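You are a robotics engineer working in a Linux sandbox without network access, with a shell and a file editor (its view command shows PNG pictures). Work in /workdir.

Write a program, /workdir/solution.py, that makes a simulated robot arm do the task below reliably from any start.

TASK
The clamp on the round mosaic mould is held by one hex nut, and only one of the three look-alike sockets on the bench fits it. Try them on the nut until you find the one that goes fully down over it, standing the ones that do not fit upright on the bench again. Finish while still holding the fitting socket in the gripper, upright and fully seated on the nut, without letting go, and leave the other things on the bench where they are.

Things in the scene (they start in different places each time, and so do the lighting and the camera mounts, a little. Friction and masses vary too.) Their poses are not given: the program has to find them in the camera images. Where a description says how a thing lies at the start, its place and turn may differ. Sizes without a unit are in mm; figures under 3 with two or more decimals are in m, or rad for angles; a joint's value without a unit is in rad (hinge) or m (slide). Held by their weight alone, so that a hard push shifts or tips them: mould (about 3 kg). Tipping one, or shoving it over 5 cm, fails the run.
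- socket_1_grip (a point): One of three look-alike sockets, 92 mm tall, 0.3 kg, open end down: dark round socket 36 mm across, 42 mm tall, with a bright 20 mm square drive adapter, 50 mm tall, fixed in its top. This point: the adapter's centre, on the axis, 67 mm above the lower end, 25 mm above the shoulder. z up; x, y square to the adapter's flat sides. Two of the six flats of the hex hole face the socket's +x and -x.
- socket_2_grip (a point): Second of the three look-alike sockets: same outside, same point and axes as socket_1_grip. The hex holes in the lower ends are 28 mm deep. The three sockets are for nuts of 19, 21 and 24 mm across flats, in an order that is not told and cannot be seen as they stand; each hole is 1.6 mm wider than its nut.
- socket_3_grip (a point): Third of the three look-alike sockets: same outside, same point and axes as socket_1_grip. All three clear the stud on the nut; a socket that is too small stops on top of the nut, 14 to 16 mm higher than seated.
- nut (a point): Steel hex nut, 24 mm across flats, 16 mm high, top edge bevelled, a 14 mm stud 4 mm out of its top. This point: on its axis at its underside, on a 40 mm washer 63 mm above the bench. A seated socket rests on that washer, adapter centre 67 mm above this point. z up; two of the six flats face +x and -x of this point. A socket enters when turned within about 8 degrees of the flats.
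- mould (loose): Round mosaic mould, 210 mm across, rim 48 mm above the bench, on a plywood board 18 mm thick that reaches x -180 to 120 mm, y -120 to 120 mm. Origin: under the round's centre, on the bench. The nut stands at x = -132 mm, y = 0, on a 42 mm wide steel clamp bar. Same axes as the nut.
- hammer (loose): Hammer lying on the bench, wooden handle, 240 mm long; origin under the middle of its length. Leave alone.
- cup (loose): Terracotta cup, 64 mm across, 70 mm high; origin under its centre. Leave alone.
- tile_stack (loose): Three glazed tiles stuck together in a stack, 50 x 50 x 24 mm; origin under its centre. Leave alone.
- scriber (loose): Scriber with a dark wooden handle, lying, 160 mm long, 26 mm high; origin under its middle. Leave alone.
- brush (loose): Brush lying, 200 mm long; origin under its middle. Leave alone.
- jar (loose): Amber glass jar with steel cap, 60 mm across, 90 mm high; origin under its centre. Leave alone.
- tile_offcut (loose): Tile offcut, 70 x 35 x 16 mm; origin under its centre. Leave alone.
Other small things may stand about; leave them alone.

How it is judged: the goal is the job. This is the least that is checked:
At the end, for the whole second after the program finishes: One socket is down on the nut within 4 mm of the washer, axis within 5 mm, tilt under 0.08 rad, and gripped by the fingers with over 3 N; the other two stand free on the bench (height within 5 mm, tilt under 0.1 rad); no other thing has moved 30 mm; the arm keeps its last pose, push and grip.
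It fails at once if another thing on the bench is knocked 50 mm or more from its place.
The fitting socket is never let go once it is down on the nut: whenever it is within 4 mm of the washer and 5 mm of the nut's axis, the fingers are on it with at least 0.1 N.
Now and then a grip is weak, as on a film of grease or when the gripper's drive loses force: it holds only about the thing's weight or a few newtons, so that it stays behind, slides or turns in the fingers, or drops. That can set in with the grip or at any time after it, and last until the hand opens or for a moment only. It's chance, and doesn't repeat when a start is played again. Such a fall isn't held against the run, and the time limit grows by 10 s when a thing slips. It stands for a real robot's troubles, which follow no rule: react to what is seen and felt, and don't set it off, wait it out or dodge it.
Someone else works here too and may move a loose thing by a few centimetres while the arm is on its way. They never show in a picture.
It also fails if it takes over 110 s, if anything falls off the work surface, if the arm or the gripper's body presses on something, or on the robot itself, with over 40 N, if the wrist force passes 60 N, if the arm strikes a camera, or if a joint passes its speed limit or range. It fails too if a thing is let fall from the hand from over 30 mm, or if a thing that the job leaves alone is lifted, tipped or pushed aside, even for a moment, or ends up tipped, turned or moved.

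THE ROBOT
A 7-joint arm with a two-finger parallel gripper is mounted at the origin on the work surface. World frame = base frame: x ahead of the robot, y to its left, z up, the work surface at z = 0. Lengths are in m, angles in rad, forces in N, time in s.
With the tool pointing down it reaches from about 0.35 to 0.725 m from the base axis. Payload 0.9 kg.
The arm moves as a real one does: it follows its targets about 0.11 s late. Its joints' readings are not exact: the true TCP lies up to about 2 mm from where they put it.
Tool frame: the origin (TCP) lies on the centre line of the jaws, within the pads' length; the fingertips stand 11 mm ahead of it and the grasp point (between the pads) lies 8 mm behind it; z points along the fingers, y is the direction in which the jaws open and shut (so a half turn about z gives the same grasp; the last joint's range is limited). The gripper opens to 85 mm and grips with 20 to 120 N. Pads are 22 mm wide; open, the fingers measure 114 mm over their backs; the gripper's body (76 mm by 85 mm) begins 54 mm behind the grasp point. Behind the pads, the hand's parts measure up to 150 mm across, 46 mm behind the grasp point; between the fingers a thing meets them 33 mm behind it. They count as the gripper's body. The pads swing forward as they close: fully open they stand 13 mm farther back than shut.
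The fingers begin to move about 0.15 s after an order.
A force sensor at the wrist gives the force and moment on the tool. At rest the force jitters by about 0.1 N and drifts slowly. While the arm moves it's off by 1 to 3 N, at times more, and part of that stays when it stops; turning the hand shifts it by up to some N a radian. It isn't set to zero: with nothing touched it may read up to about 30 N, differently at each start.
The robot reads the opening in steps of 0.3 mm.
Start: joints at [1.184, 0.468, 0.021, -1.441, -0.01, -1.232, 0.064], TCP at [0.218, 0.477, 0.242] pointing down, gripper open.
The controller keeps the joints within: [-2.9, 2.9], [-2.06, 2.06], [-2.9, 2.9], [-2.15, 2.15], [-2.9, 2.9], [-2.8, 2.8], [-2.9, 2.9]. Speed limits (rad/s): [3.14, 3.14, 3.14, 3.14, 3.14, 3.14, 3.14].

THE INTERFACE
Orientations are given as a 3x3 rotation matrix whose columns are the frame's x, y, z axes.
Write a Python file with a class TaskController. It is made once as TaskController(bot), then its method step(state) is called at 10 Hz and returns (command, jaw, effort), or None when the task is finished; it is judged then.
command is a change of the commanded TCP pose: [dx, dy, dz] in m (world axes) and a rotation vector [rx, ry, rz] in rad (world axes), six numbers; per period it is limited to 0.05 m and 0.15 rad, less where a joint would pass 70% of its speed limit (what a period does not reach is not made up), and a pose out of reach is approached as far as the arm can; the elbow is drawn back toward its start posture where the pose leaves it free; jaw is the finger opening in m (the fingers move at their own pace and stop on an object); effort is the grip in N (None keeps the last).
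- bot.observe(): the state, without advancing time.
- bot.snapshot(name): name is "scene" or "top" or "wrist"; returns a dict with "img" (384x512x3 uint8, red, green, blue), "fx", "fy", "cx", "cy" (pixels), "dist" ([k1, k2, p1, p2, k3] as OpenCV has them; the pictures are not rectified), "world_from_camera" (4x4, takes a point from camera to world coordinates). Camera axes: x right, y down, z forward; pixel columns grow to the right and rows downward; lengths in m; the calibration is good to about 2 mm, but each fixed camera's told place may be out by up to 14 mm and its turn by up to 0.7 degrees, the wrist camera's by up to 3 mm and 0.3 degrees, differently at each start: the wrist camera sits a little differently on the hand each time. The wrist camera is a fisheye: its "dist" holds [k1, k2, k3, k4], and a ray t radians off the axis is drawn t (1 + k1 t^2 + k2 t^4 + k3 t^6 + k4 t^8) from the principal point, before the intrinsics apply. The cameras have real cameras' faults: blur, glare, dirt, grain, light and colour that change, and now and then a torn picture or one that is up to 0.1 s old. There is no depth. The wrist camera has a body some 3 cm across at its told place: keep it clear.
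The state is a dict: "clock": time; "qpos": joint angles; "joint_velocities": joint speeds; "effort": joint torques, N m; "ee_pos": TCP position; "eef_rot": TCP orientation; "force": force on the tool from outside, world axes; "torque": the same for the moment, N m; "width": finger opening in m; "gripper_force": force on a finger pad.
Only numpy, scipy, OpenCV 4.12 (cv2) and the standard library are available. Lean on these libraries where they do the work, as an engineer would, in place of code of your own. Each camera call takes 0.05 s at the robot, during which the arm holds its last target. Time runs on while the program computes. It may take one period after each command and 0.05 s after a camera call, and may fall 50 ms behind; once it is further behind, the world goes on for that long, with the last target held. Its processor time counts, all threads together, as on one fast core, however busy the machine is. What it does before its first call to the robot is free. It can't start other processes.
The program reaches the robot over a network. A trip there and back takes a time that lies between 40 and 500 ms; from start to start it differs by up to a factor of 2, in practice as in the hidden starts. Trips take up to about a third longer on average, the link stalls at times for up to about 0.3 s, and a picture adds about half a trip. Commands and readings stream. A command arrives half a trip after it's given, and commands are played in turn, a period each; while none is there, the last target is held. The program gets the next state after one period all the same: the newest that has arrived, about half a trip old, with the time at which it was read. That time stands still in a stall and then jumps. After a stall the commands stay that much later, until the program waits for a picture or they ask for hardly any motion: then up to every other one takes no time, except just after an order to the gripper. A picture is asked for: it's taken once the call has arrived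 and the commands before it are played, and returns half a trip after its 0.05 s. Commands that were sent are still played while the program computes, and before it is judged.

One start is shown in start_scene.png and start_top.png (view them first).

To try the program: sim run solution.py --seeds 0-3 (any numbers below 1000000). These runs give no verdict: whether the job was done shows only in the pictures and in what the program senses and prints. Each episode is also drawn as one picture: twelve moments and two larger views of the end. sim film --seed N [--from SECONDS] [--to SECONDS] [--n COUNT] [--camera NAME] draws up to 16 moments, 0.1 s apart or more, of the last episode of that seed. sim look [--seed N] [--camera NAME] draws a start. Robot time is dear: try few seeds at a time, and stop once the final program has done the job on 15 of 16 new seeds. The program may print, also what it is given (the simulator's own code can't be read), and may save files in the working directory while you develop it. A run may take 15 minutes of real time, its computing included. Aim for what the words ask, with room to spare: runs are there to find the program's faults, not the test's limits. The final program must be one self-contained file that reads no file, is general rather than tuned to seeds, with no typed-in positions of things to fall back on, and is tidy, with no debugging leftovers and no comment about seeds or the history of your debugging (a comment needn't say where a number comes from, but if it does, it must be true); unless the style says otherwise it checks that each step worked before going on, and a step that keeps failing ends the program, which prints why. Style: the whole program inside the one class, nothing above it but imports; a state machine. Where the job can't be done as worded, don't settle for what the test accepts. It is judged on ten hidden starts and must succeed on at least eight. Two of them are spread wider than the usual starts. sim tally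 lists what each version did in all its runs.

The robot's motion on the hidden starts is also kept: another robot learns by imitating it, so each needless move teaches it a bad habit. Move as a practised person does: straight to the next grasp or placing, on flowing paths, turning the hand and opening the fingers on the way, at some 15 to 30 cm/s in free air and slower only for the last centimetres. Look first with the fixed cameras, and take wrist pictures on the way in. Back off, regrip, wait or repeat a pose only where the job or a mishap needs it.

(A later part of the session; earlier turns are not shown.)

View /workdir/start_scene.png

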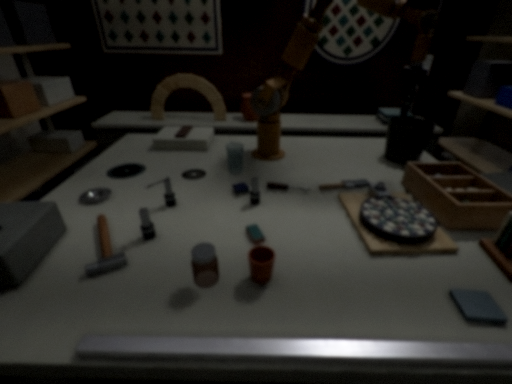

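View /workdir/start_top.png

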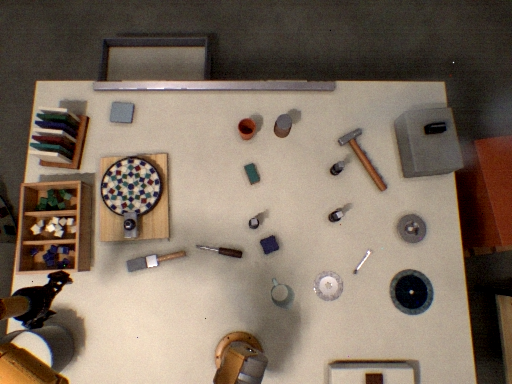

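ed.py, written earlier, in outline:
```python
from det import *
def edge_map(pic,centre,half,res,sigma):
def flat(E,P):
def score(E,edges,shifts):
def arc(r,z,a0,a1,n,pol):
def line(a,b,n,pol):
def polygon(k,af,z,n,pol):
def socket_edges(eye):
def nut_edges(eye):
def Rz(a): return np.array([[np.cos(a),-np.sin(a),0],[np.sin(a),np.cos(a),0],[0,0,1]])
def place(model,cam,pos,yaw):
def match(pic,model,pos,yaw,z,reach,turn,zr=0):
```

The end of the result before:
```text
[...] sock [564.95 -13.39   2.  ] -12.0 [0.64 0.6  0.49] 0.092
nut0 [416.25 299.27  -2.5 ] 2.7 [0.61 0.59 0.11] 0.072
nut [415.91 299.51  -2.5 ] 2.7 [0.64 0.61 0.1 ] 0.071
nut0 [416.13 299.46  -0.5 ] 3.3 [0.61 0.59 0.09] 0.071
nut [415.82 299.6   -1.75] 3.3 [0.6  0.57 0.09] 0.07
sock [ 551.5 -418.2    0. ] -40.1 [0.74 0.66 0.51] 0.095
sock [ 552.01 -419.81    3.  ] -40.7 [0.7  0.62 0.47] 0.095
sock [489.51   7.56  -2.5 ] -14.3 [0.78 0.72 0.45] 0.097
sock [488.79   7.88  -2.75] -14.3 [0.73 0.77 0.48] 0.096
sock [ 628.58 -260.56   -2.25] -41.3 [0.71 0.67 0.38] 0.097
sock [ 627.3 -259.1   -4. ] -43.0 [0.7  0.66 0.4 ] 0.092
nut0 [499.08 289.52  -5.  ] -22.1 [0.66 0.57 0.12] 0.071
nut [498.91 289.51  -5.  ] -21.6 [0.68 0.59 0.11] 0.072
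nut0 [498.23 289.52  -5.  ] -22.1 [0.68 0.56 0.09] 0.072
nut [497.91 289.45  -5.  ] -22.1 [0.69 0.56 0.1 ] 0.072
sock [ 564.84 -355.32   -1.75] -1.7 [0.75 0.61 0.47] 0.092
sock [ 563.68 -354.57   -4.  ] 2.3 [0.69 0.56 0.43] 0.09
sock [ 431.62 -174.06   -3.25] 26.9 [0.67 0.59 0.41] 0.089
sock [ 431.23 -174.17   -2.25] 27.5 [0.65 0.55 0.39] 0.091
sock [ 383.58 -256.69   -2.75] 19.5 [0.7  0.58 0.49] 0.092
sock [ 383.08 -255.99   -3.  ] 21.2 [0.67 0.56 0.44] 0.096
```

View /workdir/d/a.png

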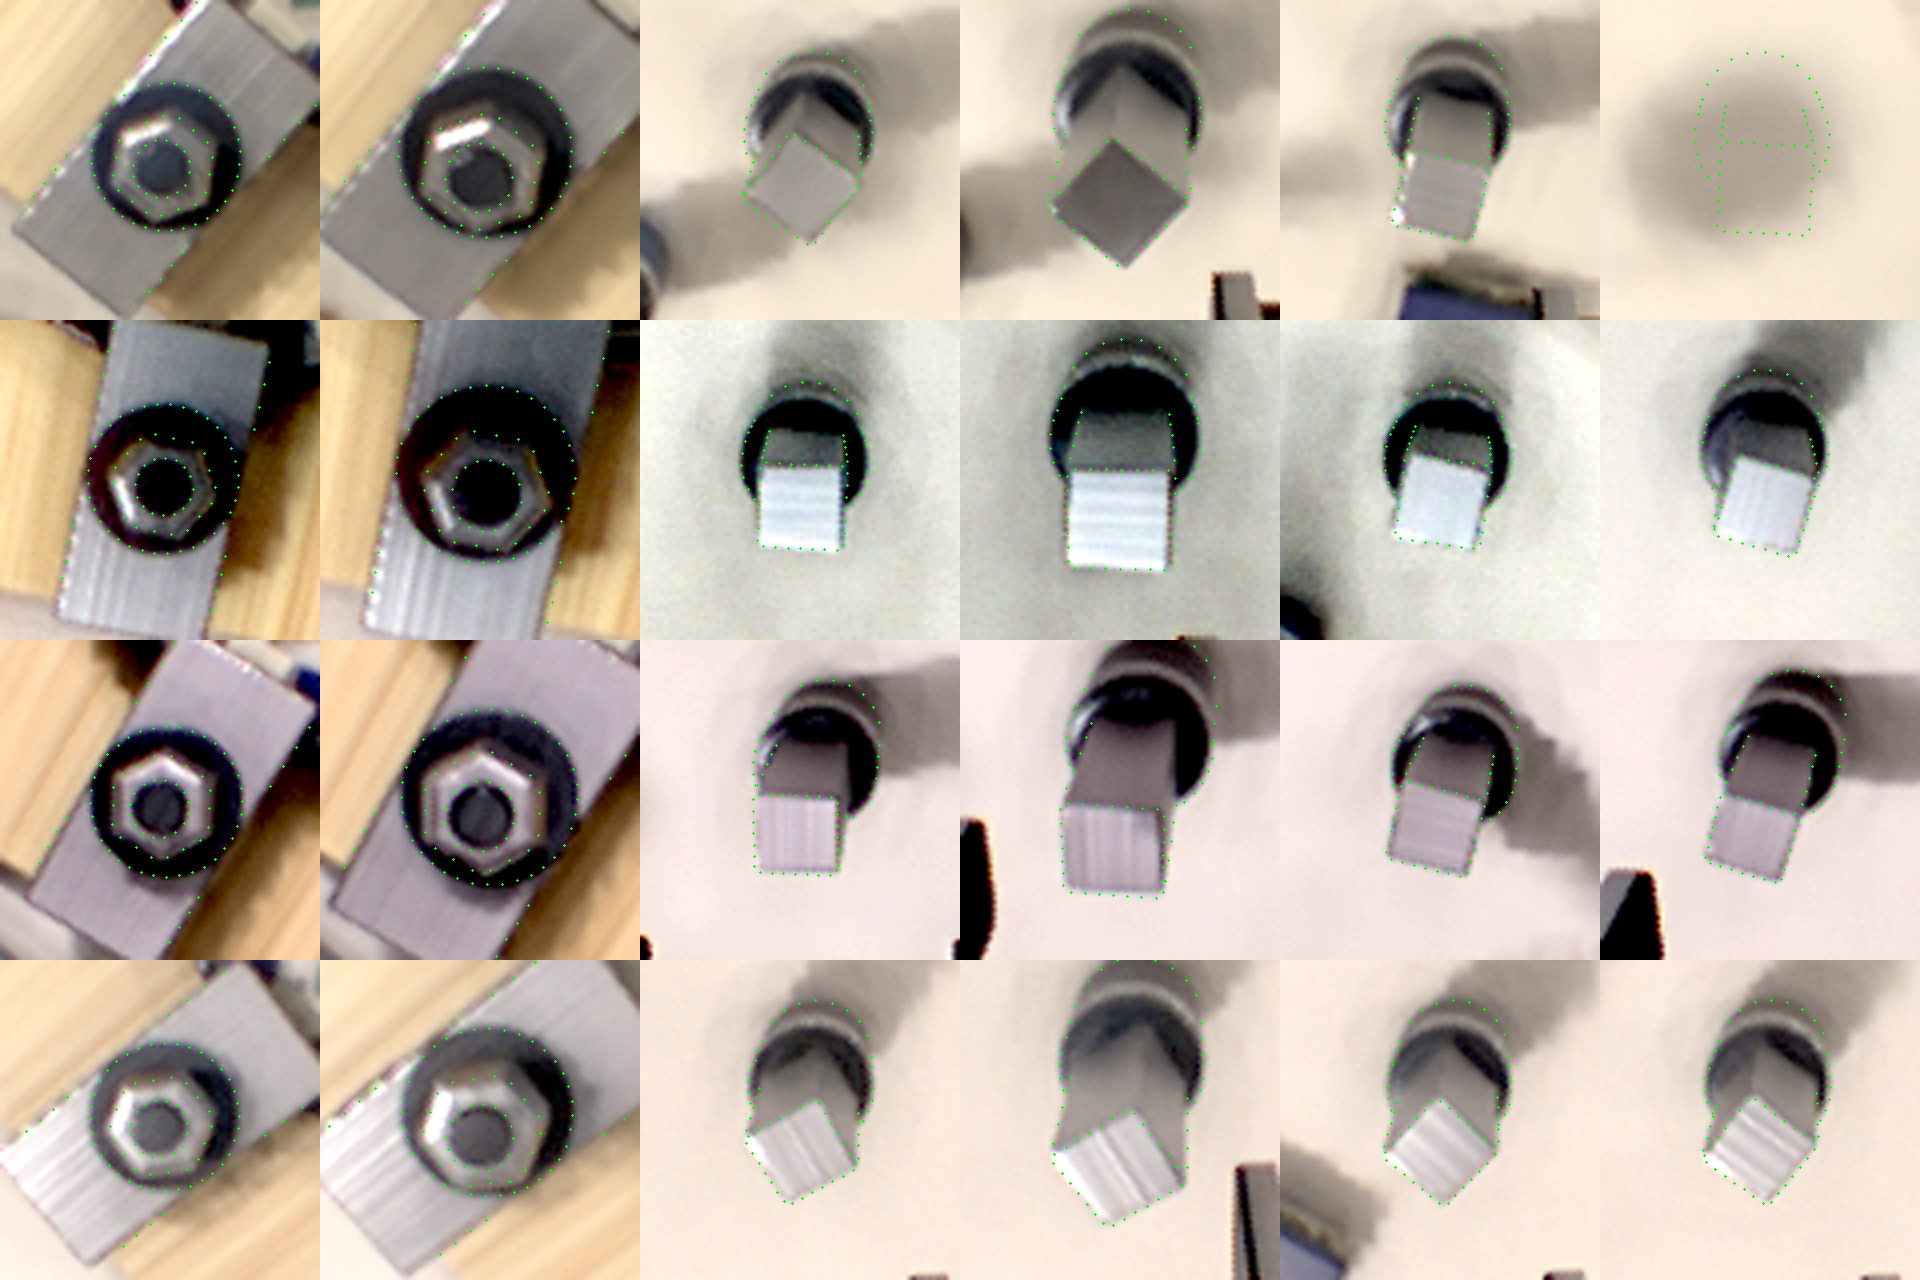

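```bash
cd /workdir; (sed '/^if __name__/,$d' det.py; sed '1d;/^if __name__/,$d' det2.py;sed '1d;/^if __name__/,$d' ed.py; echo "TAG='e2'"; cat base.txt; cat <<'E'
    def press(s,zmin,F,v=.0005):
        while s.p[2]>zmin and s.st['force'][2]-s.f0[2]<F:
            yield s.p-[0,0,v],s.Rc
    def run(s):
        top=s.snap('top','top'); sc=s.snap('scene','scene')
        c,_,_=mould(top); n,_,_=nut(top,c); C,S,S2,o=sockets(top,sc,c); k=np.argsort(-S*S2)[:3]
        ny=np.arctan2(*(c-n)[1::-1])
        for i in k[:2]:
            s.jaw=.05
            q=np.r_[C[i],0]; yaw=np.arctan2(q[1],q[0]); e=np.array([np.cos(yaw),np.sin(yaw),0])
            yield from s.go(q-e*.02+[0,0,.16],yaw)
            p=s.snap('wrist','sock',q=q); q,y,sc,_,_=match(p,socket_edges,q,yaw,.07,.05,.78)
            print('sock',q,y,sc)
            if sc<.45: continue
            yield from s.go(q+[0,0,.115],y); yield from s.go(q+[0,0,.061],y,.1); yield from s.wait(2)
            s.jaw=0; s.eff=60
            yield from s.wait(12); qg=s.p.copy()
            print('grip',s.st['width'],s.st['gripper_force'],s.st['ee_pos']-s.p)
            s.snap('wrist','grip',q=q)
            yield from s.go(q+[0,0,.18],y)
            yaw=ny+np.round((np.arctan2(n[1],n[0])-ny-.26)/(np.pi/6))*np.pi/6; e=np.array([np.cos(yaw),np.sin(yaw),0])
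            yield from s.go(n-e*.05+[0,0,.17],yaw); yield from s.wait(2)
            p=s.snap('wrist','nut',n=n,c=c); n,ny,sc,_,_=match(p,nut_edges,n,ny,.07,.05,.13)
            st=s.bot.observe(); h,hy,hs,_,_=match(p,socket_edges,st['ee_pos']-[0,0,.061],yaw,.05,.006,0,.004)
            off=(h-st['ee_pos'])@st['eef_rot']
            print('nut',n,ny,sc,'held',off,hy-yaw,hs)
            yaw=ny+np.round((yaw-ny)/(np.pi/6))*np.pi/6
            t=n-s.R(yaw)@[off[0],off[1],0]
            yield from s.go(t+[0,0,.16],yaw); yield from s.go(t+[0,0,.146],yaw); yield from s.wait(6)
            s.p=s.p; s.f0=s.st['force'].copy(); s.snap('wrist','hover')
            print('T',s.st['clock'])
            yield from s.press(.120,8); yield from s.wait(6)
            if s.p[2]>.132:
                for j in range(1,16): yield s.p,s.R(yaw+j*np.pi/90)
                yield from s.wait(5); yield from s.press(.120,8); yield from s.wait(6)
            s.snap('wrist','on')
            z=s.p[2]; y2=np.arctan2(s.Rc[1,0],s.Rc[0,0])
            if z<.132:
                P=s.p.copy()
                yield from s.go(P+[0,0,.006],y2,.01); P=s.p.copy()
                for d in([1,0,0],[-1,0,0],[0,1,0],[0,-1,0]):
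                    yield from s.go(P+.003*s.R(y2)@d,y2,.004); yield from s.wait(2); yield from s.go(P,y2,.01)
                print('fit'); return
            yield from s.go(s.p+[0,0,.04],y2); yield from s.go(qg+[0,0,.12],y); yield from s.go(qg+[0,0,.001],y,.1); yield from s.wait(3)
            s.jaw=.05; yield from s.wait(8); yield from s.go(qg+[0,0,.1],y)
E
) > e2.py; sim run e2.py --seeds 0-3; cat > v4.py <<'E'
from ed import *
import sys
ims=[]
for f in sorted(glob.glob('d/e2_*.pkl')):
    D=pickle.load(open(f,'rb')); w=[p for p in D['pics'] if p['tag'] in('grip','nut','hover','on')]
    ims.append(np.hstack([cv2.resize((255*(p['img'][100:340,140:380,::-1]/np.percentile(p['img'][100:340,140:380],99.5)).clip(0,1)**.7).astype(np.uint8),None,fx=2,fy=2,interpolation=cv2.INTER_CUBIC) for p in w[:4]]))
cv2.imwrite('d/a.png',np.vstack(ims))
E
python3 v4.py
```

View /workdir/d/a.png

```text
seed 0: ran (53.36 s, 0.54 s of it while the program computed)
  peaks (forces smoothed over 0.04 s; joint_speed as a share of its limit): {'wrist_N': 27.5, 'joint_speed': 0.27}
  printed:
    sock [ 0.5653 -0.3557  0.    ] -0.023589964633708445 0.7365370206718513
    grip 0.019379999999999998 60.20875096321106 [ 4.04016269e-04  2.81120971e-06 -1.46826619e-04]
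    nut [0.49916737 0.29088561 0.        ] -0.3663323129985821 0.6310262496610672 held [-0.00143745  0.00021917  0.06524728] 0.04000000000000001 0.5744518250982074
    T 15.6333
    sock [ 0.4325 -0.1745  0.    ] -1.109586374372819 0.6342426478994928
    grip 0.019379999999999998 59.778258204460144 [0.0001299  0.00029172 0.00051155]
    nut [0.49936737 0.29068561 0.        ] -0.3863323129985821 0.6545094423691843 held [-0.00320205 -0.00031517  0.06299317] -0.03 0.500783110324892
    T 39.425
    09113
seed 1: ran (51.44 s, 0.57 s of it while the program computed)
  peaks (forces smoothed over 0.04 s; joint_speed as a share of its limit): {'wrist_N': 22.06, 'joint_speed': 0.21}
  printed:
    sock [ 0.5576 -0.3118  0.    ] -0.5995783948584503 0.7574425025317593
    grip 0.019379999999999998 60.45792102813721 [0.00014577 0.00028008 0.00054005]
    nut [0.46783996 0.27073738 0.        ] 0.3490658503988657 0.6417621072970523 held [-0.00263701 -0.00267658  0.06349251] 0.010000000000000009 0.5251927255669394
    T 14.3833
    sock [ 0.5828 -0.4004  0.    ] -0.9063870960676881 0.6645418317901586
    grip 0.019703 58.157790773548186 [-0.00010314  0.00066918 -0.00039833]
    nut [0.46783996 0.27053738 0.        ] 0.3590658503988656 0.6401394866269203 held [-0.00160002 -0.00234412  0.06249502] -0.010000000000000009 0.47940252073874634
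    T 37.1333
    02675
seed 2: ran (49.55 s, 0.56 s of it while the program computed)
  peaks (forces smoothed over 0.04 s; joint_speed as a share of its limit): {'wrist_N': 33.69, 'joint_speed': 0.23}; upsets: ['socket_1 was moved 19 mm at 4.3 s']
  printed:
    sock [ 0.5325 -0.3     0.    ] -1.1761805053476044 0.6155931999407146
    grip 0.019379999999999998 61.36711835861206 [0.00014421 0.00027292 0.00053225]
    nut [0.43588119 0.1686307  0.        ] -0.3490658503988658 0.6200033760166199 held [-0.00353825  0.00016827  0.06399361] 0.03 0.495108874928485
    T 14.2833
    sock [ 0.518  -0.2166  0.    ] -0.6230770655370069 0.6629732262238618
    grip 0.019379999999999998 60.562334060668945 [-1.74108209e-05  4.09031534e-04  7.03714218e-04]
    nut [0.43588119 0.1686307  0.        ] -0.32906585039886577 0.6640017185035515 held [-3.00759539e-03  1.60919047e-05  6.47453611e-02] -0.05 0.522538845558067
    T 36.325
    00680
seed 3: ran (51.68 s, 0.55 s of it while the program computed)
  peaks (forces smoothed over 0.04 s; joint_speed as a share of its limit): {'wrist_N': 24.97, 'joint_speed': 0.23}; upsets: ['socket_1 was moved 25 mm at 4.0 s']
  printed:
    sock [ 0.5518 -0.4183  0.    ] -0.6805449127882814 0.7126670197500057
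    grip 0.019379999999999998 61.761378049850464 [0.00013427 0.00027132 0.00050324]
    nut [0.4162195  0.29946609 0.        ] 0.057453292519943175 0.5991719471545162 held [-0.00166035 -0.00015498  0.06224735] 0.0 0.49281921404463147
    T 15.3917
    sock [0.4905 0.0073 0.    ] -0.3099999999999989 0.7394690872066372
    grip 0.019379999999999998 59.38843577663647 [-0.00012617  0.00013235  0.00067677]
    nut [0.4162195  0.29946609 0.        ] 0.04745329251994317 0.5739653301437382 held [-0.00201021 -0.0008137   0.0637451 ] 0.030000000000000027 0.5015180564034326
    T 39.0167
    08308
seed 0 drawn, picture: /workdir/pics/film_20_0.png
seed 1 drawn, picture: /workdir/pics/film_20_1.png
seed 2 drawn, picture: /workdir/pics/film_20_2.png
seed 3 drawn, picture: /workdir/pics/film_20_3.png
4 run
```

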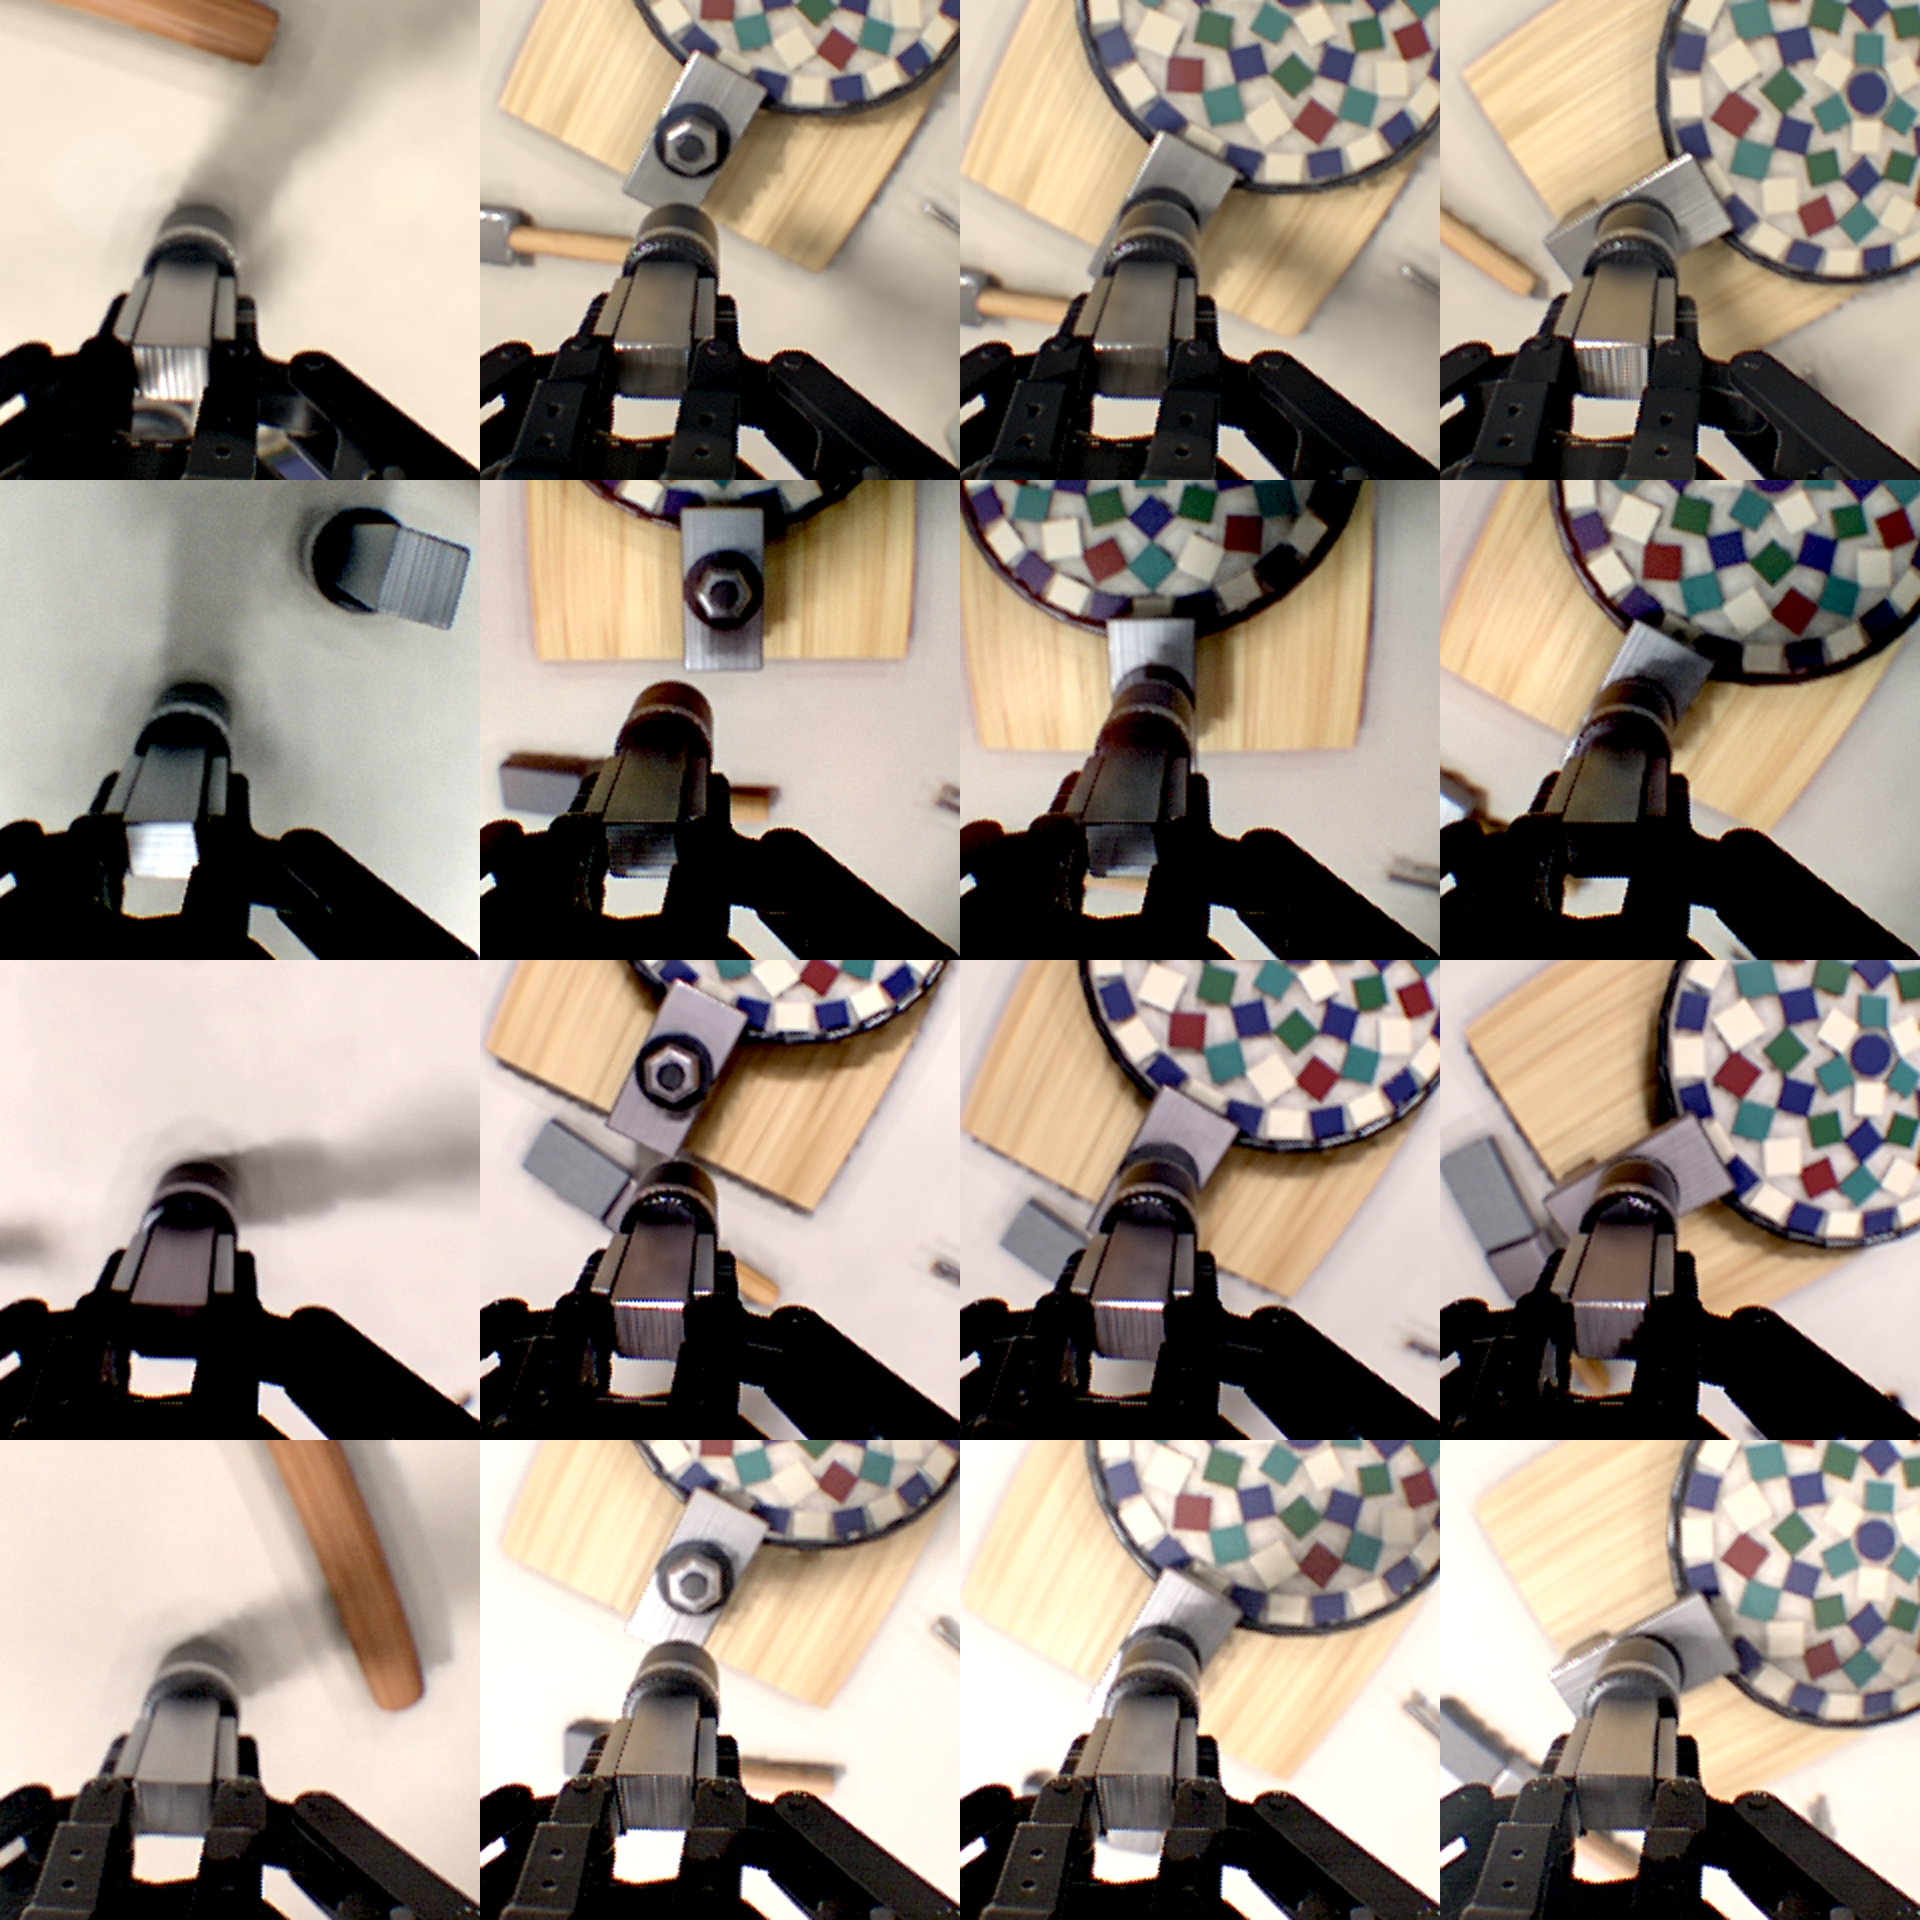

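```bash
cd /workdir; cat > v5.py <<'E'
from ed import *
np.set_printoptions(precision=2,suppress=True,linewidth=170)
ims=[]
for fi,f in enumerate(sorted(glob.glob('d/e2_*.pkl'))):
    D=pickle.load(open(f,'rb')); row=[]
    for p in D['pics']:
        if p['tag'] in('nut','grip'):
            st=p['st']; yaw=np.arctan2(p['Rc'][1,0],p['Rc'][0,0])
            h,hy,hs,_,_=match(p,socket_edges,st['ee_pos']-[0,0,.061],yaw,.05,.006,0,.004)
            if p['tag']=='nut':row.append(cv2.resize(draw(p,socket_edges,h,hy,.055,60),None,fx=1.5,fy=1.5))
            print(f,p['tag'],(h-st['ee_pos'])@st['eef_rot']*1e3,hs)
        if p['tag']=='hover':
            t0=p['st']['clock']; f0=p['st']['force']; m0=p['st']['torque']; k=0
            for j,l in enumerate(D['log']):
                if t0+.8<l['clock']<t0+7 and j%(2 if fi==0 else 6)==0:
                    R=l['eef_rot']; print('   %.1f'%(l['clock']-t0),'z %.1f %.1f'%(l['p'][2]*1e3,l['ee_pos'][2]*1e3),'e',((l['ee_pos']-l['p'])@R*1e3)[:2],'yaw %.1f'%np.degrees(np.arctan2(R[1,0],R[0,0])),'F',(l['force']-f0)@R,'M',(l['torque']-m0)@R,'%.1f'%l['gripper_force'])
    ims.append(np.hstack(row))
cv2.imwrite('d/a.png',np.vstack([np.hstack(ims[:2]),np.hstack(ims[2:])]))
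E
python3 v5.py
```

View /workdir/d/a.png

```text
d/e2_00680.pkl grip [-2.6   0.53 63.5 ] 0.5102566261643116
d/e2_00680.pkl nut [-3.54  0.17 63.99] 0.495108874928485
   0.9 z 141.5 143.4 e [ 0.25 -0.2 ] yaw 10.0 F [ 0.21  0.02 -1.97] M [-0.   -0.07  0.01] 61.2
   1.1 z 140.5 142.6 e [ 0.22 -0.21] yaw 10.0 F [-2.1   0.46 -0.04] M [-0.07 -0.44  0.  ] 61.3
   1.3 z 139.5 141.1 e [-0.02 -0.28] yaw 10.0 F [-1.82 -0.29 -0.79] M [ 0.01 -0.45  0.01] 61.3
   1.5 z 138.5 140.1 e [-0.09 -0.18] yaw 10.0 F [-1.85  0.02 -1.07] M [ 0.   -0.48  0.01] 61.3
   1.7 z 137.5 139.6 e [-0.01 -0.17] yaw 10.0 F [-3.03 -0.16 -7.65] M [ 0.08 -0.79 -0.  ] 61.8
   1.9 z 137.0 139.5 e [ 0.14 -0.16] yaw 10.0 F [ -4.91  -0.27 -15.41] M [ 0.11 -1.38 -0.01] 62.8
   2.1 z 137.0 139.5 e [ 0.23 -0.13] yaw 10.0 F [ -6.07  -0.32 -18.71] M [ 0.12 -1.66 -0.01] 63.3
   2.3 z 137.0 139.4 e [ 0.23 -0.11] yaw 10.0 F [ -6.13  -0.11 -18.88] M [ 0.11 -1.7  -0.01] 63.3
   2.5 z 137.0 139.4 e [ 0.24 -0.14] yaw 10.0 F [ -6.36  -0.11 -19.15] M [ 0.12 -1.75 -0.  ] 63.4
   2.7 z 137.0 139.4 e [ 0.28 -0.14] yaw 10.5 F [ -6.2   -1.35 -18.87] M [ 0.3  -1.67  0.03] 63.6
   2.9 z 137.0 139.3 e [ 0.73 -0.6 ] yaw 14.0 F [ -9.3   -0.61 -27.76] M [ 0.12 -2.58  0.03] 64.6
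   3.1 z 137.0 139.2 e [ 1.73 -1.01] yaw 18.0 F [ -9.53  -0.84 -27.61] M [ 0.39 -2.6   0.05] 64.5
   3.3 z 137.0 139.1 e [ 1.97 -1.24] yaw 22.0 F [ -8.12  -2.76 -26.92] M [ 0.69 -2.44  0.07] 64.6
   3.5 z 137.0 139.1 e [ 2.   -1.23] yaw 25.9 F [ -8.99  -2.54 -27.17] M [ 0.86 -2.34  0.08] 64.5
   3.7 z 137.0 139.1 e [ 2.08 -1.  ] yaw 30.0 F [ -6.76  -3.05 -26.12] M [ 0.97 -2.2   0.09] 64.4
   3.9 z 137.0 139.1 e [ 2.14 -0.68] yaw 34.0 F [ -6.85  -3.86 -26.32] M [ 1.02 -2.1   0.1 ] 64.4
   4.1 z 137.0 139.2 e [ 2.21 -0.32] yaw 38.0 F [ -6.58  -3.56 -25.37] M [ 1.07 -2.    0.09] 64.3
   4.3 z 137.0 139.2 e [ 2.27 -0.2 ] yaw 39.8 F [ -5.86  -3.41 -25.14] M [ 0.99 -1.97  0.09] 64.3
   4.4 z 137.0 139.2 e [ 2.11 -0.05] yaw 40.0 F [ -4.3   -4.54 -21.62] M [ 1.23 -1.55  0.08] 64.0
   4.7 z 137.0 139.3 e [1.75 0.18] yaw 40.0 F [ -2.56  -2.8  -14.34] M [ 0.83 -1.    0.07] 63.0
   4.9 z 137.0 139.3 e [1.69 0.17] yaw 40.0 F [ -1.69  -2.38 -13.77] M [ 0.73 -0.81  0.07] 62.9
   5.5 z 141.2 139.3 e [1.67 0.16] yaw 40.0 F [ -2.32  -2.66 -14.99] M [ 0.8  -0.99  0.06] 62.9
   5.7 z 162.9 139.8 e [1.16 0.17] yaw 40.0 F [1.24 0.15 0.99] M [ 0.07 -0.16  0.05] 61.1
   5.9 z 177.0 158.0 e [0.56 0.12] yaw 40.0 F [-0.49  0.21 -0.53] M [ 0.07 -0.18  0.06] 61.1
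   6.1 z 177.1 175.6 e [ 4.21 -5.5 ] yaw 40.0 F [ 1.13 -0.5  -0.75] M [ 0.08 -0.18  0.05] 61.1
   6.3 z 177.2 177.6 e [ 10.26 -18.91] yaw 39.1 F [-0.24 -0.98 -0.66] M [ 0.12 -0.15  0.05] 61.1
   6.5 z 177.4 178.1 e [ 14.38 -30.42] yaw 35.5 F [ 2.01 -1.53 -1.94] M [ 0.09 -0.15  0.04] 61.1
   6.7 z 177.7 179.0 e [ 13.91 -40.  ] yaw 29.4 F [-1.28 -3.68 -0.6 ] M [ 0.06 -0.12  0.04] 61.1
   6.9 z 178.1 179.3 e [  8.73 -50.29] yaw 21.9 F [-0.04 -0.62 -0.22] M [ 0.03 -0.11  0.03] 61.1
d/e2_00680.pkl grip [-3.24 -0.01 65.24] 0.568246264491187
d/e2_00680.pkl nut [-3.01  0.02 64.75] 0.522538845558067
   0.9 z 141.5 143.2 e [ 0.21 -0.18] yaw 11.1 F [ 0.23 -0.23  0.07] M [-0.02 -0.01 -0.  ] 59.4
   1.0 z 140.5 142.7 e [ 0.23 -0.19] yaw 11.1 F [ 0.22  0.17 -0.27] M [-0.01 -0.   -0.  ] 59.4
   1.3 z 139.5 141.6 e [ 0.2  -0.19] yaw 11.1 F [ 0.14  0.11 -0.3 ] M [-0.01 -0.01  0.  ] 59.4
   1.5 z 138.5 141.1 e [ 0.27 -0.2 ] yaw 11.1 F [ 0.46  0.16 -0.14] M [-0.01 -0.   -0.  ] 59.4
   1.7 z 137.5 140.4 e [ 0.33 -0.13] yaw 11.1 F [-0.99  0.21 -4.1 ] M [ 0.01 -0.27  0.  ] 59.8
   1.9 z 136.5 140.1 e [ 0.53 -0.12] yaw 11.1 F [ -2.44   0.25 -11.51] M [ 0.03 -0.75 -0.  ] 60.8
   2.1 z 136.5 139.9 e [ 0.65 -0.09] yaw 11.1 F [ -4.3    0.06 -18.26] M [ 0.08 -1.22 -0.01] 61.7
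   2.3 z 136.5 139.8 e [ 0.8  -0.07] yaw 11.1 F [ -5.41   0.01 -23.38] M [ 0.1  -1.61 -0.01] 62.4
   2.5 z 136.5 139.8 e [ 0.8  -0.06] yaw 11.1 F [ -5.73  -0.04 -23.45] M [ 0.09 -1.65 -0.02] 62.4
   2.7 z 136.5 139.8 e [ 0.79 -0.07] yaw 11.1 F [ -5.89  -0.1  -23.59] M [ 0.09 -1.7  -0.02] 62.4
   2.9 z 136.5 139.8 e [ 0.84 -0.1 ] yaw 11.5 F [ -5.67  -0.89 -23.61] M [ 0.3  -1.7   0.01] 62.6
   3.1 z 136.5 140.0 e [ 2.25 -0.53] yaw 15.0 F [ -4.26   0.2  -34.53] M [ 0.18 -1.57  0.04] 63.9
   3.3 z 136.5 140.2 e [ 3.54 -0.77] yaw 18.9 F [ -4.47  -1.21 -32.07] M [ 0.3  -1.63  0.03] 64.0
   3.5 z 136.5 140.2 e [ 4.02 -1.08] yaw 22.9 F [ -5.68  -2.55 -32.16] M [ 0.65 -1.77  0.06] 63.7
   3.7 z 136.5 140.2 e [ 4.13 -1.25] yaw 27.0 F [ -5.04  -4.13 -31.6 ] M [ 0.93 -1.72  0.09] 63.7
   3.9 z 136.5 140.2 e [ 4.22 -1.21] yaw 31.0 F [ -5.19  -4.53 -32.35] M [ 1.14 -1.69  0.1 ] 63.7
   4.1 z 136.5 140.2 e [ 4.34 -1.1 ] yaw 35.0 F [ -4.09  -5.44 -32.49] M [ 1.35 -1.66  0.12] 63.7
   4.3 z 136.5 140.2 e [ 4.39 -0.99] yaw 39.0 F [ -3.76  -5.51 -32.6 ] M [ 1.55 -1.62  0.12] 63.7
   4.5 z 136.5 140.2 e [ 4.45 -0.95] yaw 41.0 F [ -3.93  -6.11 -32.65] M [ 1.67 -1.59  0.13] 63.7
   4.7 z 136.5 140.3 e [ 4.24 -0.88] yaw 41.2 F [ -1.98  -6.55 -29.03] M [ 1.76 -1.09  0.12] 63.4
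   4.9 z 136.5 140.4 e [ 3.96 -0.86] yaw 41.2 F [ -0.3   -5.72 -23.33] M [ 1.47 -0.64  0.11] 62.7
   5.1 z 136.5 140.4 e [ 3.71 -0.66] yaw 41.2 F [  0.03  -4.81 -22.26] M [ 1.31 -0.55  0.09] 62.4
   5.7 z 150.6 140.4 e [ 3.62 -0.69] yaw 41.2 F [ -1.35  -4.97 -21.39] M [ 1.35 -0.84  0.09] 62.4
   5.9 z 172.3 145.1 e [-0.29 -0.25] yaw 41.1 F [-1.34 -0.36  2.32] M [ 0.08 -0.27  0.04] 59.4
   6.1 z 176.5 168.8 e [ 1.99 -1.89] yaw 41.1 F [-1.17  1.33 -0.13] M [ 0.06 -0.2   0.05] 59.4
   6.3 z 176.7 177.0 e [  9.61 -16.13] yaw 40.8 F [ 0.73  0.57 -0.03] M [ 0.07 -0.19  0.05] 59.4
   6.5 z 177.1 177.4 e [ 17.17 -32.92] yaw 38.1 F [ 0.39 -0.49  0.38] M [ 0.09 -0.16  0.05] 59.4
   6.7 z 177.6 178.2 e [ 19.37 -47.45] yaw 32.7 F [ 1.18 -0.28 -0.61] M [ 0.06 -0.13  0.04] 59.5
   6.9 z 178.1 179.3 e [ 12.98 -58.4 ] yaw 24.7 F [ 1.74 -0.63 -0.88] M [ 0.04 -0.13  0.03] 59.5
d/e2_02675.pkl grip [-2.42 -2.27 63.75] 0.5982016731282763
d/e2_02675.pkl nut [-2.64 -2.68 63.49] 0.5251927255669409
   0.9 z 141.5 143.1 e [ 0.22 -0.19] yaw 20.0 F [-0.08  0.49 -0.18] M [-0.    0.    0.01] 60.4
   1.5 z 138.5 140.2 e [ 0.33 -0.19] yaw 20.0 F [-0.8   0.45 -0.33] M [-0.01  0.01  0.01] 60.4
   2.1 z 136.0 138.7 e [ 0.77 -0.17] yaw 20.0 F [ -2.72   0.17 -13.28] M [ 0.08 -0.69  0.  ] 61.8
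   2.7 z 136.0 138.6 e [ 0.87 -0.15] yaw 20.0 F [ -3.57   0.13 -15.39] M [ 0.08 -0.93 -0.  ] 62.1
   3.3 z 136.0 138.7 e [ 3.28 -1.11] yaw 29.4 F [ -3.03  -1.16 -22.7 ] M [ 0.29 -1.12  0.04] 62.7
   3.9 z 136.0 138.7 e [ 3.8  -1.49] yaw 41.2 F [ -3.17  -3.96 -23.46] M [ 0.83 -0.96  0.06] 62.5
   4.5 z 136.0 138.7 e [ 3.96 -1.31] yaw 50.0 F [ -1.76  -5.12 -23.06] M [ 1.34 -0.72  0.06] 62.3
   5.1 z 136.0 138.9 e [ 2.88 -0.67] yaw 50.0 F [  0.66  -2.35 -13.69] M [0.68 0.04 0.01] 61.4
   5.9 z 176.0 158.2 e [0.07 0.05] yaw 50.0 F [ 0.79  0.26 -0.7 ] M [-0.08 -0.02 -0.02] 60.3
   6.5 z 176.5 177.1 e [ 19.63 -24.77] yaw 46.7 F [ 1.11 -0.56 -0.79] M [-0.03 -0.   -0.01] 60.4
d/e2_02675.pkl grip [-3.08 -2.38 64.5 ] 0.5085509458149177
d/e2_02675.pkl nut [-1.6  -2.34 62.5 ] 0.47940252073874634
   1.0 z 141.0 142.6 e [ 0.23 -0.18] yaw 20.6 F [ 0.31  0.71 -0.17] M [-0.   -0.    0.02] 58.1
   1.6 z 138.0 139.7 e [ 0.25 -0.17] yaw 20.6 F [0.07 0.14 0.1 ] M [-0.    0.    0.01] 58.1
   2.2 z 136.5 139.0 e [ 0.87 -0.07] yaw 20.6 F [ -3.18   0.4  -13.12] M [ 0.03 -0.79 -0.01] 59.8
   2.8 z 136.5 139.0 e [ 1.23 -0.1 ] yaw 21.5 F [ -2.06  -1.15 -13.47] M [ 0.19 -0.6   0.01] 59.5
   3.4 z 136.5 138.9 e [ 2.86 -1.14] yaw 33.1 F [ -6.14  -1.83 -23.04] M [ 0.43 -1.86  0.06] 59.8
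   4.0 z 136.5 138.9 e [ 3.   -0.91] yaw 45.0 F [ -5.28  -3.33 -24.04] M [ 0.83 -1.66  0.04] 59.4
   4.6 z 136.5 138.9 e [ 2.63 -0.46] yaw 50.6 F [ -1.63  -3.49 -20.99] M [ 0.93 -0.63  0.03] 59.1
   5.5 z 140.7 139.1 e [ 2.15 -0.45] yaw 50.6 F [ -0.81  -2.25 -12.51] M [ 0.62 -0.34  0.01] 58.7
   6.1 z 176.5 175.6 e [ 4.9  -4.31] yaw 50.6 F [-0.37  0.57 -0.65] M [-0.05 -0.03 -0.02] 58.1
   6.7 z 177.1 177.6 e [ 21.85 -32.04] yaw 43.5 F [ 1.46  0.15 -0.78] M [-0.03 -0.02 -0.01] 58.0
d/e2_08308.pkl grip [-0.26  0.47 60.25] 0.43978911794910064
d/e2_08308.pkl nut [-1.66 -0.15 62.25] 0.49281921404463147
   1.1 z 140.5 142.2 e [ 0.28 -0.1 ] yaw 33.3 F [-0.66 -0.12  0.26] M [-0.   -0.01  0.  ] 61.6
   1.7 z 137.5 139.2 e [ 0.29 -0.13] yaw 33.3 F [-0.2  -0.03  0.31] M [ 0.02 -0.01 -0.  ] 61.6
   2.3 z 135.5 138.0 e [ 0.68 -0.06] yaw 33.3 F [ -3.62  -1.2  -15.2 ] M [ 0.22 -1.06  0.  ] 63.4
   2.9 z 135.5 138.1 e [ 1.02 -0.03] yaw 33.5 F [ -3.3   -1.01 -15.93] M [ 0.29 -1.    0.01] 63.6
   3.5 z 135.5 138.3 e [ 3.38 -0.66] yaw 44.5 F [ -5.98  -3.   -25.14] M [ 0.68 -1.64  0.08] 65.0
   4.1 z 135.5 138.3 e [ 3.5  -0.61] yaw 56.5 F [ -4.69  -5.15 -26.4 ] M [ 1.18 -1.42  0.1 ] 65.0
   4.7 z 135.5 138.3 e [ 3.33 -0.1 ] yaw 63.3 F [ -1.9  -6.2 -23.7] M [ 1.37 -0.68  0.1 ] 64.9
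   5.3 z 135.5 138.5 e [2.92 0.01] yaw 63.3 F [ -0.07  -4.   -15.37] M [ 0.86 -0.15  0.07] 63.6
   6.1 z 175.5 168.6 e [ 1.93 -0.52] yaw 63.3 F [ 0.67  0.1  -0.84] M [ 0.   -0.01  0.03] 61.5
   6.7 z 176.0 176.5 e [ 23.52 -20.74] yaw 59.0 F [ 0.91 -2.82  0.32] M [0.03 0.02 0.02] 61.5
d/e2_08308.pkl grip [-2.05  0.19 64.  ] 0.4117311642383879
d/e2_08308.pkl nut [-2.01 -0.81 63.75] 0.5015180564034122
   1.0 z 141.0 142.7 e [ 0.29 -0.12] yaw 32.7 F [-0.39 -0.59  0.27] M [ 0.01 -0.01 -0.  ] 58.7
   1.6 z 138.0 140.5 e [ 0.53 -0.05] yaw 32.7 F [-2.09 -0.67 -7.98] M [ 0.09 -0.5   0.01] 59.6
   2.2 z 138.0 140.4 e [ 0.81 -0.02] yaw 32.7 F [ -3.49  -0.52 -13.45] M [ 0.14 -0.84  0.01] 60.1
   2.8 z 138.0 140.4 e [ 2.75 -0.55] yaw 39.9 F [ -4.24  -1.55 -22.6 ] M [ 0.31 -1.27  0.04] 60.7
   3.4 z 138.0 140.4 e [ 3.58 -1.03] yaw 52.1 F [ -3.28  -5.04 -22.09] M [ 0.95 -1.01  0.08] 59.9
   4.0 z 138.0 140.4 e [ 3.8  -0.77] yaw 62.5 F [ -2.58  -5.52 -22.32] M [ 1.27 -0.88  0.1 ] 59.8
   4.6 z 138.0 140.6 e [ 2.62 -0.27] yaw 62.8 F [  0.29  -3.56 -11.71] M [0.71 0.03 0.05] 59.5
   5.4 z 173.8 146.4 e [-0.42 -0.17] yaw 62.7 F [-1.17  0.59  0.66] M [ 0.02 -0.04  0.03] 58.7
   6.0 z 178.4 179.5 e [ 19.64 -18.57] yaw 59.7 F [ 0.51  0.05 -0.2 ] M [0.07 0.01 0.02] 58.8
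   6.6 z 179.4 179.8 e [ 16.73 -39.34] yaw 36.5 F [-0.23  0.51 -0.59] M [ 0.01 -0.01  0.01] 58.7
d/e2_09113.pkl grip [-1.8   0.42 63.25] 0.531924417778989
d/e2_09113.pkl nut [-1.44  0.22 65.25] 0.5744518250982074
   1.3 z 139.5 142.2 e [ 0.9  -0.51] yaw 9.0 F [-0.34  0.34 -0.26] M [-0.01 -0.01 -0.01] 64.7
   1.9 z 138.0 141.7 e [ 1.43 -0.54] yaw 9.0 F [ -3.15   0.36 -17.27] M [-0.04 -0.86 -0.01] 66.7
   2.5 z 138.0 141.7 e [ 1.36 -0.53] yaw 9.2 F [ -2.8   -0.15 -19.2 ] M [ 0.12 -0.74  0.01] 67.1
   3.1 z 138.0 141.7 e [ 2.75 -1.64] yaw 20.3 F [ -3.4   -0.79 -29.25] M [ 0.16 -0.96  0.07] 68.6
   3.7 z 138.0 141.6 e [ 2.88 -1.58] yaw 32.1 F [ -3.2   -3.57 -29.95] M [ 0.45 -0.95  0.1 ] 68.7
   4.3 z 138.0 141.7 e [ 2.83 -1.19] yaw 39.1 F [ -2.28  -5.16 -30.34] M [ 0.9  -0.67  0.13] 68.7
   5.2 z 142.2 141.8 e [ 2.33 -1.1 ] yaw 39.1 F [  0.65  -3.79 -20.88] M [0.63 0.09 0.1 ] 67.6
   5.9 z 178.0 173.8 e [ 3.86 -5.16] yaw 39.0 F [ 0.68 -0.7  -0.71] M [-0.06  0.14  0.08] 64.9
   6.4 z 178.4 178.9 e [ 26.68 -43.92] yaw 36.9 F [-0.04 -1.9   0.06] M [-0.01  0.12  0.07] 64.9
d/e2_09113.pkl grip [-3.05  1.06 62.75] 0.6000912335729207
d/e2_09113.pkl nut [-3.2  -0.32 62.99] 0.5007831103248824
   1.1 z 140.5 142.5 e [ 0.21 -0.26] yaw 7.9 F [-0.33 -0.53 -0.01] M [ 0.01 -0.02 -0.  ] 59.7
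   1.7 z 137.5 139.5 e [ 0.25 -0.21] yaw 7.9 F [ 0.25  0.01 -0.93] M [ 0.   -0.03  0.  ] 59.7
   2.3 z 136.0 139.3 e [ 1.5  -0.52] yaw 7.9 F [ -2.15   0.36 -14.76] M [-0.1  -0.73 -0.  ] 61.5
   2.9 z 136.0 139.3 e [ 1.64 -0.53] yaw 8.4 F [ -1.59   0.25 -15.4 ] M [ 0.06 -0.67  0.02] 61.7
   3.5 z 136.0 139.3 e [ 3.53 -1.8 ] yaw 19.8 F [ -4.43  -1.11 -23.57] M [ 0.03 -1.22  0.07] 62.8
   4.1 z 136.0 139.3 e [ 3.86 -1.63] yaw 31.8 F [ -3.34  -2.8  -22.75] M [ 0.43 -0.93  0.11] 62.7
   4.7 z 136.0 139.3 e [ 3.92 -1.49] yaw 37.9 F [ -1.59  -5.71 -22.72] M [ 0.95 -0.55  0.13] 62.7
   5.7 z 140.2 139.5 e [ 3.07 -0.82] yaw 37.9 F [  0.28  -3.27 -13.48] M [0.49 0.01 0.1 ] 61.5
   6.3 z 176.1 171.7 e [ 5.92 -4.72] yaw 37.9 F [ 0.24  0.02 -0.27] M [-0.05  0.12  0.08] 59.7
   6.9 z 177.0 177.2 e [ 31.69 -41.73] yaw 28.9 F [0.81 0.9  0.56] M [-0.01  0.09  0.06] 59.7
```

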